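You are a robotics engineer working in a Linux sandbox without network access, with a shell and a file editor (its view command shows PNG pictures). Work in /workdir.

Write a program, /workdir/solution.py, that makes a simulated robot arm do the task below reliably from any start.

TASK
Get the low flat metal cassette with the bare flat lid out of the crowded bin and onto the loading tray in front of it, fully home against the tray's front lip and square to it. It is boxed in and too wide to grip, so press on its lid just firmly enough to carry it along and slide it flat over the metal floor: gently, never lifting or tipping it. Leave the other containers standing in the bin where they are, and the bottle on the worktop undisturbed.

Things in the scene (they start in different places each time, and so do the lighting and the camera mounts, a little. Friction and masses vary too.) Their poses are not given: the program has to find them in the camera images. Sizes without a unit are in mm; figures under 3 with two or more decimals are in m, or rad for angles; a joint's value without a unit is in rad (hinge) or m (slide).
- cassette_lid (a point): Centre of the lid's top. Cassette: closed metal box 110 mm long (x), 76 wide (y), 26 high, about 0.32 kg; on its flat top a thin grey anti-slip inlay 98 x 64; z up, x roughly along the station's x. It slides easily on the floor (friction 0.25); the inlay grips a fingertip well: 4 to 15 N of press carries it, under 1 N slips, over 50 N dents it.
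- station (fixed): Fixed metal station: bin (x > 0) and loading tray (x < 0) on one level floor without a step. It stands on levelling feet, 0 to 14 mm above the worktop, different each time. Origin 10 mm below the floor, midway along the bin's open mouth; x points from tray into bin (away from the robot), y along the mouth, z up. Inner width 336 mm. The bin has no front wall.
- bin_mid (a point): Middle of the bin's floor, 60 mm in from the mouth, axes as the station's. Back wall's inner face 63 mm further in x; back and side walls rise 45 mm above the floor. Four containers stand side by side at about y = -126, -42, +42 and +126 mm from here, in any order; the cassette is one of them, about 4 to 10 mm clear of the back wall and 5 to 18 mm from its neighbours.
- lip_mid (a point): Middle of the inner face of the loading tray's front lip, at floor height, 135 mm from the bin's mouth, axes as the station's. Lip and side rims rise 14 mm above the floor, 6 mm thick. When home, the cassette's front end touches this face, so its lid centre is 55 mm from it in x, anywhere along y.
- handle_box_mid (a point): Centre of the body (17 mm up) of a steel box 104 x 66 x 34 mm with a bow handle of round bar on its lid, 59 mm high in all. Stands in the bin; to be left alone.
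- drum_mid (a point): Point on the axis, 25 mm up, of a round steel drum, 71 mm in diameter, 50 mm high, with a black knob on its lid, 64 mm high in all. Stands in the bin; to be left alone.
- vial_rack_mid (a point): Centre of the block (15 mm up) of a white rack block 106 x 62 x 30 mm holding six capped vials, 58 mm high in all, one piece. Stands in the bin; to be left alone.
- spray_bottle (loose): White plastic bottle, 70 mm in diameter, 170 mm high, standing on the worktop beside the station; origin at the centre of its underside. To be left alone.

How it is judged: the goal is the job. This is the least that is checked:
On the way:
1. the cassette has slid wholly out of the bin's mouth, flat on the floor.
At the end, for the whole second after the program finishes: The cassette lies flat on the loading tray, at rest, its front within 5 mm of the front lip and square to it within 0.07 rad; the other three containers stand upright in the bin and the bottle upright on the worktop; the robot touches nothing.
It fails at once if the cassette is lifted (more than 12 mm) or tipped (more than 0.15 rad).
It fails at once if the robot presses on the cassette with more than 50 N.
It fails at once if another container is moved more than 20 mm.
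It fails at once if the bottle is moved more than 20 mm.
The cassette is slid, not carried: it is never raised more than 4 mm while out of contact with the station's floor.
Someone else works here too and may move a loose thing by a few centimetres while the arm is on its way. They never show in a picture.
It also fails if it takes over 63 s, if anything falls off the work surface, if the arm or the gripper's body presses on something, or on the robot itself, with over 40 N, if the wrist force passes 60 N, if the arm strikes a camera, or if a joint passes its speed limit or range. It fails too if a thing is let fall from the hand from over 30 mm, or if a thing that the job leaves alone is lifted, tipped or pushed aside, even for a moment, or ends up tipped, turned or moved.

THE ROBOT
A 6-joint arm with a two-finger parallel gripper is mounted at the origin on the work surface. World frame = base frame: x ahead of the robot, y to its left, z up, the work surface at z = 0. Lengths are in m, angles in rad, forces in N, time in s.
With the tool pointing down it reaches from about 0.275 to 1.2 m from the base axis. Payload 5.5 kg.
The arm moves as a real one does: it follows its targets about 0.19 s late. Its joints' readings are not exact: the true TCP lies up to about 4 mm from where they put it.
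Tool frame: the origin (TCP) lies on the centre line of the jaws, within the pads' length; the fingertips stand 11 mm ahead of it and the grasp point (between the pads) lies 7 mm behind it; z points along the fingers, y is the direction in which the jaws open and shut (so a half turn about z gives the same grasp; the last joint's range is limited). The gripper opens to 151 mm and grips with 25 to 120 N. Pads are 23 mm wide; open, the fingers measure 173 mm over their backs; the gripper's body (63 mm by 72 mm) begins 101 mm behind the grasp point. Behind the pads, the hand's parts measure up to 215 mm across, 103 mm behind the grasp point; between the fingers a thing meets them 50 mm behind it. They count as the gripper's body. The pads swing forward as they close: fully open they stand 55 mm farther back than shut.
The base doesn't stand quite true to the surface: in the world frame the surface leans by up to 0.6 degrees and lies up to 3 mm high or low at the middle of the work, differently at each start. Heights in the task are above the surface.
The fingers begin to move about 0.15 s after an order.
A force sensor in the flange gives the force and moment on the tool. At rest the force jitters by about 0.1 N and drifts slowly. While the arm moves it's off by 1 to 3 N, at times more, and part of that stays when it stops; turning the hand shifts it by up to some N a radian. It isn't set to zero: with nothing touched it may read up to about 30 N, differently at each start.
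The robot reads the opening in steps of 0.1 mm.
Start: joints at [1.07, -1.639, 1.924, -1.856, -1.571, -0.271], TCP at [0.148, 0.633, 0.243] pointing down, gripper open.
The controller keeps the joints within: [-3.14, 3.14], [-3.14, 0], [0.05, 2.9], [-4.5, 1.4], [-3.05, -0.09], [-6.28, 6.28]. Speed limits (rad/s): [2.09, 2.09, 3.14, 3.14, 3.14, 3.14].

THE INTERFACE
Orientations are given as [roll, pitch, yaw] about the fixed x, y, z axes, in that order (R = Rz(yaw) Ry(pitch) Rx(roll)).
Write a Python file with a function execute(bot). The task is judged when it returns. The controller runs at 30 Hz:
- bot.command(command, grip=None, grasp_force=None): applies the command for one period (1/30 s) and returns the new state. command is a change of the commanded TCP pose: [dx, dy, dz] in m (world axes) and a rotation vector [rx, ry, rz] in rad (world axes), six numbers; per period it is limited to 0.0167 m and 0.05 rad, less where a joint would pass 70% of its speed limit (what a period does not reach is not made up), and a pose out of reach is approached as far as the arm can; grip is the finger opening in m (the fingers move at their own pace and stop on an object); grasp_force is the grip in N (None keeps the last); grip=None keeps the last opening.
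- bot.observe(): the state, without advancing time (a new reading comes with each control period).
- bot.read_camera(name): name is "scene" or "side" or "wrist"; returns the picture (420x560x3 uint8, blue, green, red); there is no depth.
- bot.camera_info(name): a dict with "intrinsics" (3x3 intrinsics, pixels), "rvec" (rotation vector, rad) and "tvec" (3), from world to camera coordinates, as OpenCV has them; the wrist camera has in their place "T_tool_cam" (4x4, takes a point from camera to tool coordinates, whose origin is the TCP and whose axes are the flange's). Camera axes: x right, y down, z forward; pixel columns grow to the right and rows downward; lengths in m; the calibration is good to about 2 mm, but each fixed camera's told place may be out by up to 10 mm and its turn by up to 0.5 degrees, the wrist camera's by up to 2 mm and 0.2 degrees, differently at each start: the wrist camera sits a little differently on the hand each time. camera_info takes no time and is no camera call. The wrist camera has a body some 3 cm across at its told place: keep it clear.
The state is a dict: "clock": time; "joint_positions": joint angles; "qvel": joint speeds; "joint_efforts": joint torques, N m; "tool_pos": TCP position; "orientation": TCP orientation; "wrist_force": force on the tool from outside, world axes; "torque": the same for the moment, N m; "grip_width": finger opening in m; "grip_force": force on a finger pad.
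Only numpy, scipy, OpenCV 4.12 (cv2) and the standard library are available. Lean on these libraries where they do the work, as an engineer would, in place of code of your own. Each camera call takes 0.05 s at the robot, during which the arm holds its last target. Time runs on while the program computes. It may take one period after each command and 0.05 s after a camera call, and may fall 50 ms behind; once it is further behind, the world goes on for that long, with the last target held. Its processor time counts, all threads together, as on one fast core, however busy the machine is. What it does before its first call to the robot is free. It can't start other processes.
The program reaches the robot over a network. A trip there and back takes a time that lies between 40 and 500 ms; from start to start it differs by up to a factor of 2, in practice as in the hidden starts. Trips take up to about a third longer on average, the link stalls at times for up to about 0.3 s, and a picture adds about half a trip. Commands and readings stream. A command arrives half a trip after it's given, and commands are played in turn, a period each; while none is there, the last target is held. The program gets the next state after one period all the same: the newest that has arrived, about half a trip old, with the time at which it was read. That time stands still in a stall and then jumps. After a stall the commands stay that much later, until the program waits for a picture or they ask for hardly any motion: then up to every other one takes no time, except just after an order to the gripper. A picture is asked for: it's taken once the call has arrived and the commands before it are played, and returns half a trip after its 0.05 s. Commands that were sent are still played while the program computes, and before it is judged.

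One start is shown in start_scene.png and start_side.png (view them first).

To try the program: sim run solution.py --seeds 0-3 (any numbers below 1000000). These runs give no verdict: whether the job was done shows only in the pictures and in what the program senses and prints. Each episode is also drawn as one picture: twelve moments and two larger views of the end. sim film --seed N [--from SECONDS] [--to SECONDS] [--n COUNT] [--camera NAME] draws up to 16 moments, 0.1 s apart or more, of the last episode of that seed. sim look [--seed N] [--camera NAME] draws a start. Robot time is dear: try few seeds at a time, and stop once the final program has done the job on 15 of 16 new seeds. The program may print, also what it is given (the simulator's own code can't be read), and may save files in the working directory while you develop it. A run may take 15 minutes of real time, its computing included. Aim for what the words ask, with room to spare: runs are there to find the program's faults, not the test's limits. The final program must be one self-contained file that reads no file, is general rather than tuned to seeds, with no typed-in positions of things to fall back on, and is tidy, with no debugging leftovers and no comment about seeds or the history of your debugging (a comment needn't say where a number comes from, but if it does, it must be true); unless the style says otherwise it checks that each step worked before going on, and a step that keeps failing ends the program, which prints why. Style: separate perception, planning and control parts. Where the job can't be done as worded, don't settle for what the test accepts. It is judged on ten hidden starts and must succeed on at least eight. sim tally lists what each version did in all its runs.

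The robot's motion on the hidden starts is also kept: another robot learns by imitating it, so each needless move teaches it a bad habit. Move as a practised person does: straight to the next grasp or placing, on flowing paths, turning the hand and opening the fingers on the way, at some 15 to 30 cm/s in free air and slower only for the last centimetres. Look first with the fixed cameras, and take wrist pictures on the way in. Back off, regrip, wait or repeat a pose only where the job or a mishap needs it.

View /workdir/start_scene.png

View /workdir/start_side.png

```bash
cd /workdir; ls -la; sim --help; sim run --help; sim look --help; sim film --help; nproc; python3 -V
```

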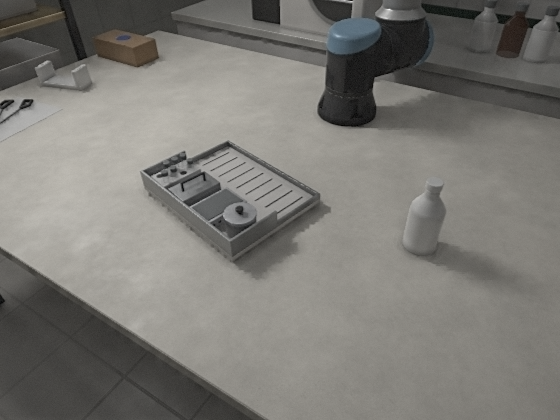

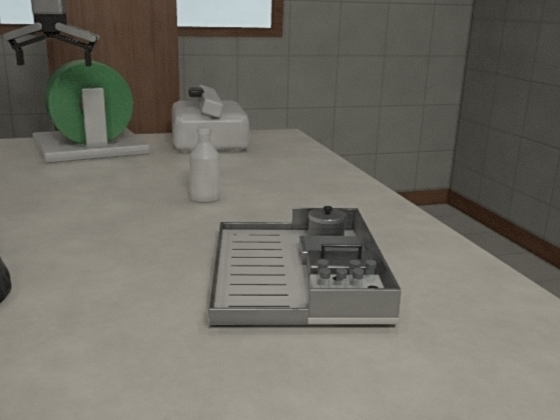

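```text
total 552
drwxr-xr-x  3 agent agent   4096 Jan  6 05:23 .
drwxr-xr-x 23 root  root    4096 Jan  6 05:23 ..
drwxr-xr-x  2 agent agent   4096 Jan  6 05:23 pics
-rw-r--r--  1 agent agent 283304 Jan  1  1970 start_scene.png
-rw-r--r--  1 agent agent 264870 Jan  1  1970 start_side.png
usage: sim [-h] {run,look,film,tally} ...

positional arguments:
  {run,look,film,tally}

options:
  -h, --help            show this help message and exit
usage: sim run [-h] [--seeds SEEDS] [--film] program

positional arguments:
  program

options:
  -h, --help     show this help message and exit
  --seeds SEEDS
  --film
usage: sim look [-h] [--seed SEED] [--camera CAMERA]

options:
  -h, --help       show this help message and exit
  --seed SEED
  --camera CAMERA
usage: sim film [-h] [--seed SEED] [--from START] [--to STOP] [--n N]
                [--camera CAMERA]

options:
  -h, --help       show this help message and exit
  --seed SEED
  --from START
  --to STOP
  --n N
  --camera CAMERA
4
Python 3.13.15
```

```bash
cd /workdir; for s in 0 1 2 3; do sim look --seed $s; done; sim look --seed 0 --camera wrist; ls pics; python3 -c "import cv2,scipy,numpy;print(cv2.__version__,scipy.__version__,numpy.__version__)"; pip list 2>/dev/null
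```

```text
picture: /workdir/pics/look_1.png
picture: /workdir/pics/look_2.png
picture: /workdir/pics/look_3.png
picture: /workdir/pics/look_4.png
picture: /workdir/pics/look_5.png
look_1.png
look_2.png
look_3.png
look_4.png
look_5.png
4.12.0 1.16.1 2.3.5
```

```bash
cd /workdir; python3 -c "
import cv2,numpy as np
ims=[cv2.imread(f'pics/look_{i}.png') for i in range(1,6)]
print([i.shape for i in ims])
"
```

View /workdir/pics/look_1.png

View /workdir/pics/look_5.png

```text
[(420, 560, 3), (420, 560, 3), (420, 560, 3), (420, 560, 3), (420, 560, 3)]
```

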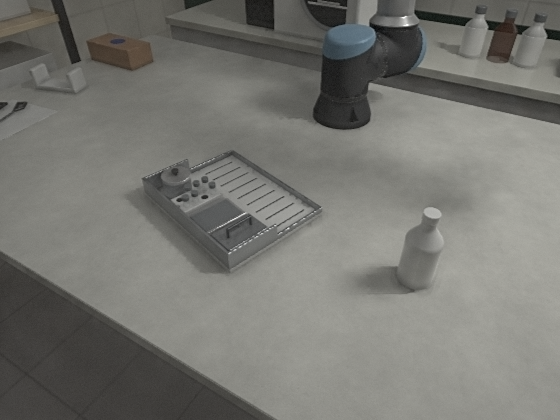

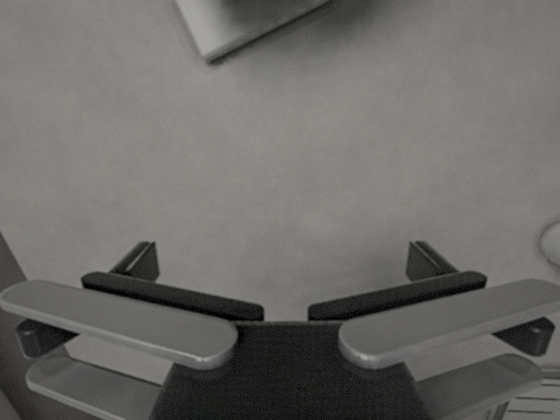

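```bash
cd /workdir; mkdir -p data; cat > probe0.py <<'E'
import numpy as np, cv2, pickle, time, os
def execute(bot):
    d={'state':bot.observe()}
    for n in ('scene','side','wrist'):
        d[n]=bot.read_camera(n); d[n+'_info']=bot.camera_info(n); print(bot.observe()['clock'])
    k=len([f for f in os.listdir('/workdir/data') if f.startswith('s')])
    pickle.dump(d,open(f'/workdir/data/s{time.time():.3f}.pkl','wb'))
    np.set_printoptions(precision=4,suppress=True)
    print(d['state'])
    for n in ('scene','side','wrist'): print(d[n+'_info'])
E
sim run probe0.py --seeds 0-1; ls data pics
```

```text
seed 0: ran (2.04 s)
  peaks (forces smoothed over 0.04 s; joint_speed as a share of its limit): {'wrist_N': 0.04, 'joint_speed': 0.0}
  printed:
    0.1833
    0.4333
    0.6667
    {'clock': 0.0, 'joint_positions': array([ 1.07  , -1.6387,  1.9242, -1.8563, -1.5708, -0.271 ]), 'qvel': array([ 0.0007, -0.0003, -0.0011, -0.0003, -0.0008,  0.0002]), 'joint_efforts': array([  0.0576, -40.756 , -47.1348,  -4.5419,  -0.0256,   0.0079]), 'tool_pos': array([0.1481, 0.6329, 0.243 ]), 'orientation': array([-3.1416,  0.    ,  1.341 ]), 'wrist_force': array([  4.7902,   8.732 , -14.5958]), 'torque': array([ 0.2303, -0.2858, -0.0943]), 'grip_force': 0.0, 'grip_width': 0.15078100000000003}
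    {'intrinsics': array([[421.9663,   0.    , 287.8053],
           [  0.    , 421.9663, 204.6811],
           [  0.    ,   0.    ,   1.    ]]), 'rvec': array([ 1.2348,  2.1717, -1.0205]), 'tvec': array([ 0.1744, -0.2869,  1.398 ])}
    {'intrinsics': array([[583.0098,   0.    , 274.9878],
           [  0.    , 583.0098, 208.3294],
           [  0.    ,   0.    ,   1.    ]]), 'rvec': array([ 1.8701, -0.2907,  0.184 ]), 'tvec': array([-0.4972,  0.1515,  0.9151])}
    {'intrinsics': array([[306.4573,   0.    , 277.0115],
           [  0.    , 306.4573, 209.7096],
           [  0.    ,   0.    ,   1.    ]]), 'T_tool_cam': array([[-0.0012, -0.9474, -0.3201,  0.0851],
           [ 1.    , -0.0011, -0.0007, -0.0012],
           [ 0.0003, -0.3201,  0.9474, -0.2129],
           [ 0.    ,  0.    ,  0.    ,  1.    ]])}
seed 1: ran (2.26 s)
  peaks (forces smoothed over 0.04 s; joint_speed as a share of its limit): {'wrist_N': 0.04, 'joint_speed': 0.0}
  printed:
    0.2167
    0.55
    0.8833
    {'clock': 0.0, 'joint_positions': array([ 1.07  , -1.6387,  1.9242, -1.8563, -1.5708, -0.271 ]), 'qvel': array([-0.0003,  0.0003, -0.0013,  0.0001,  0.0015,  0.001 ]), 'joint_efforts': array([ -0.4246, -40.014 , -47.2692,  -4.5676,  -0.0168,   0.0185]), 'tool_pos': array([0.1481, 0.6329, 0.243 ]), 'orientation': array([ 3.1416, -0.    ,  1.341 ]), 'wrist_force': array([ 1.1692, -8.663 , -3.7729]), 'torque': array([-0.0883,  0.0319, -0.0839]), 'grip_force': 0.0, 'grip_width': 0.15078100000000003}
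    {'intrinsics': array([[421.9663,   0.    , 287.8053],
           [  0.    , 421.9663, 204.6811],
           [  0.    ,   0.    ,   1.    ]]), 'rvec': array([ 1.2254,  2.2201, -1.0421]), 'tvec': array([ 0.2128, -0.3223,  1.3803])}
    {'intrinsics': array([[583.0098,   0.    , 274.9878],
           [  0.    , 583.0098, 208.3294],
           [  0.    ,   0.    ,   1.    ]]), 'rvec': array([ 1.8707, -0.26  ,  0.1656]), 'tvec': array([-0.4922,  0.1522,  0.9246])}
    {'intrinsics': array([[306.4573,   0.    , 277.0115],
           [  0.    , 306.4573, 209.7096],
           [  0.    ,   0.    ,   1.    ]]), 'T_tool_cam': array([[-0.0012, -0.9474, -0.3201,  0.0851],
           [ 1.    , -0.0011, -0.0007, -0.0012],
           [ 0.0003, -0.3201,  0.9474, -0.2129],
           [ 0.    ,  0.    ,  0.    ,  1.    ]])}
2 run
data:
s1799213084.242.pkl
s1799213084.297.pkl

pics:
look_1.png
look_2.png
look_3.png
look_4.png
look_5.png
```

```bash
cd /workdir; rm data/*; sed -i 's/^    print(d.*//; s/^    for n in (.scene.,.side.,.wrist.): print.*//; s/; print(bot.observe().*//' probe0.py; sed -i "s|^    pickle.dump.*|    fn=f'/workdir/data/s{time.time():.4f}.pkl'; pickle.dump(d,open(fn,'wb')); print(fn)|" probe0.py; sim run probe0.py --seeds 0-11 > log0.txt; python3 - <<'E'
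import re,os
t=open('log0.txt').read()
for s,f in re.findall(r'seed (\d+):.*?(/workdir/data/\S+)',t,re.S): os.rename(f,f'data/fix{s}.pkl')
import pickle,cv2,numpy as np
for cam,box in (('scene',(90,100,370,310)),('side',(170,160,450,370))):
    ims=[]
    for s in range(12):
        d=pickle.load(open(f'data/fix{s}.pkl','rb'))
        ims.append(cv2.resize(d[cam][box[1]:box[3],box[0]:box[2]],None,fx=1.8,fy=1.8,interpolation=cv2.INTER_CUBIC))
        if s<2:
            i=d[cam+'_info'];R=cv2.Rodrigues(i['rvec'])[0];print(cam,-R.T@i['tvec'])
    cv2.imwrite(f'pics/m_{cam}.png',np.vstack([np.hstack(ims[i:i+4]) for i in (0,4,8)]))
E
```

View /workdir/pics/m_scene.png

View /workdir/pics/m_side.png

```text
scene [1.18535183 0.47966893 0.65734465]
scene [1.17647297 0.50559335 0.64394504]
side [ 0.24430183 -0.93329113  0.42043667]
side [ 0.26430623 -0.93368529  0.42276767]
```

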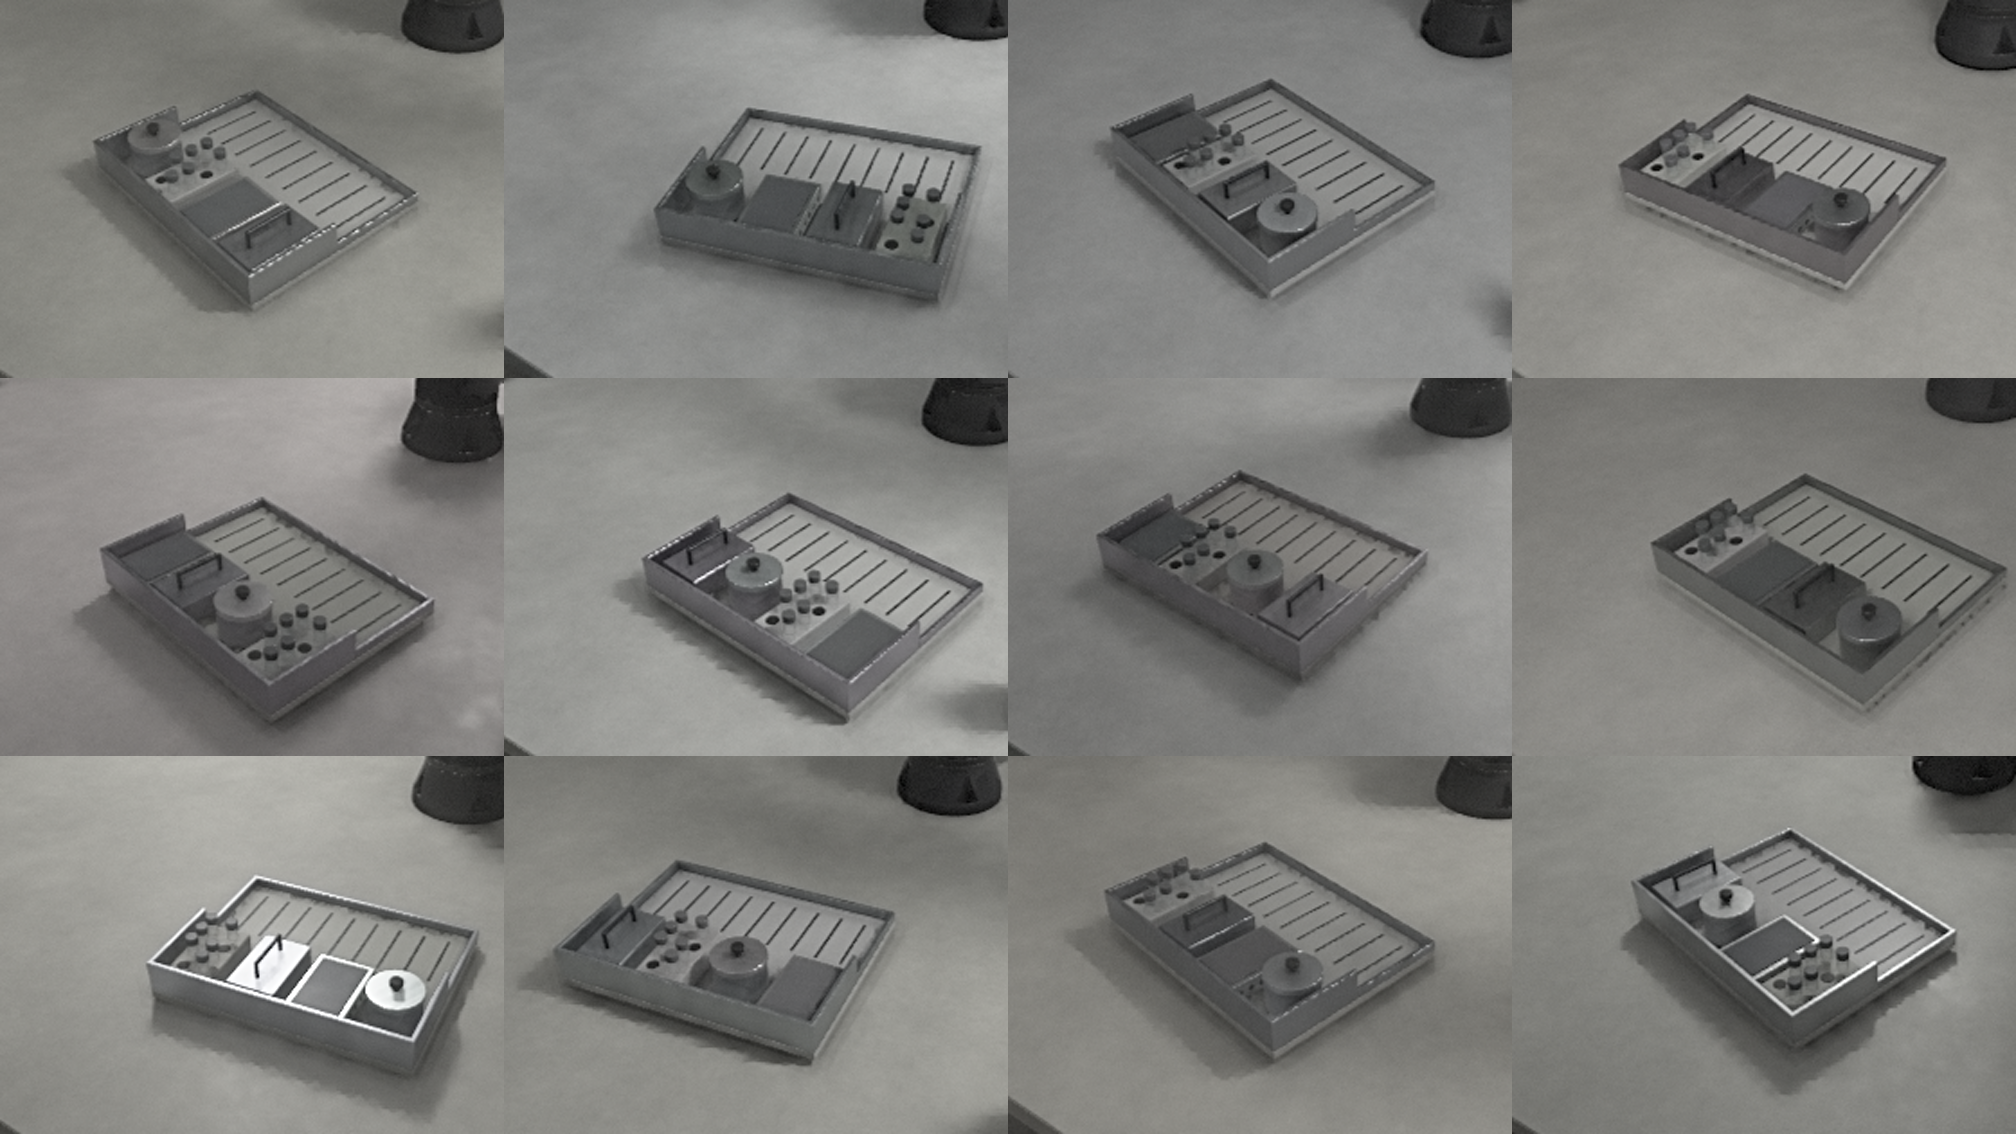

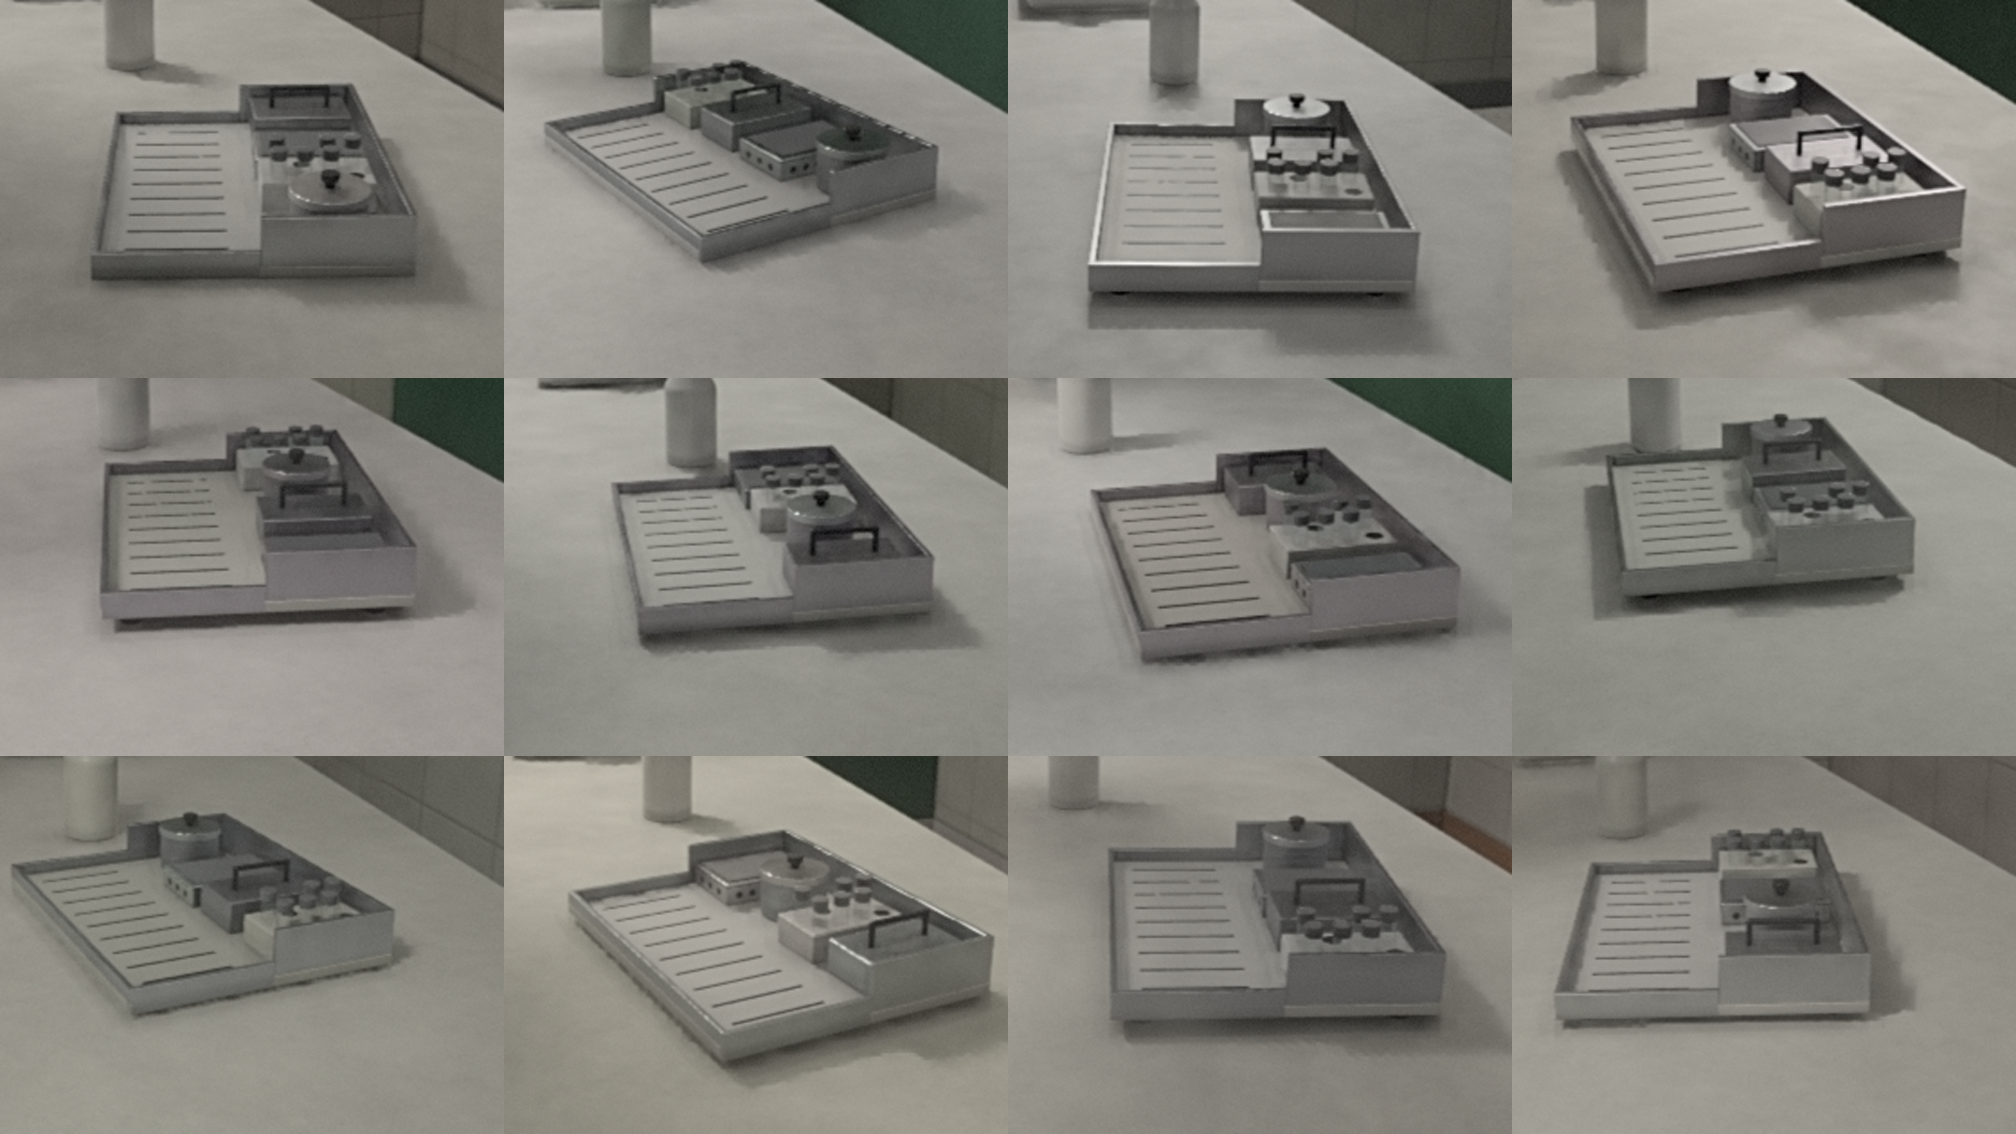

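```bash
cd /workdir; cat > rect.py <<'E'
import pickle,cv2,numpy as np
def rect(im,i,z,x0=0.25,x1=0.85,y0=-0.35,y1=0.35,res=0.001):
    R=cv2.Rodrigues(i['rvec'])[0];K=i['intrinsics']
    A=np.array([[0,-res,x1],[-res,0,y1],[0,0,z],[0,0,1]])
    H=K@np.c_[R,i['tvec']]@A
    return cv2.warpPerspective(im,H,(int((y1-y0)/res),int((x1-x0)/res)),flags=cv2.INTER_CUBIC|cv2.WARP_INVERSE_MAP)
if __name__=='__main__':
    rows=[]
    for cam in('scene','side'):
        rows.append(np.hstack([rect(d[cam],d[cam+'_info'],0.017) for d in [pickle.load(open(f'data/fix{s}.pkl','rb')) for s in (0,1,5)]]))
    cv2.imwrite('pics/r.png',np.vstack(rows))
E
python3 rect.py
```

View /workdir/pics/r.png

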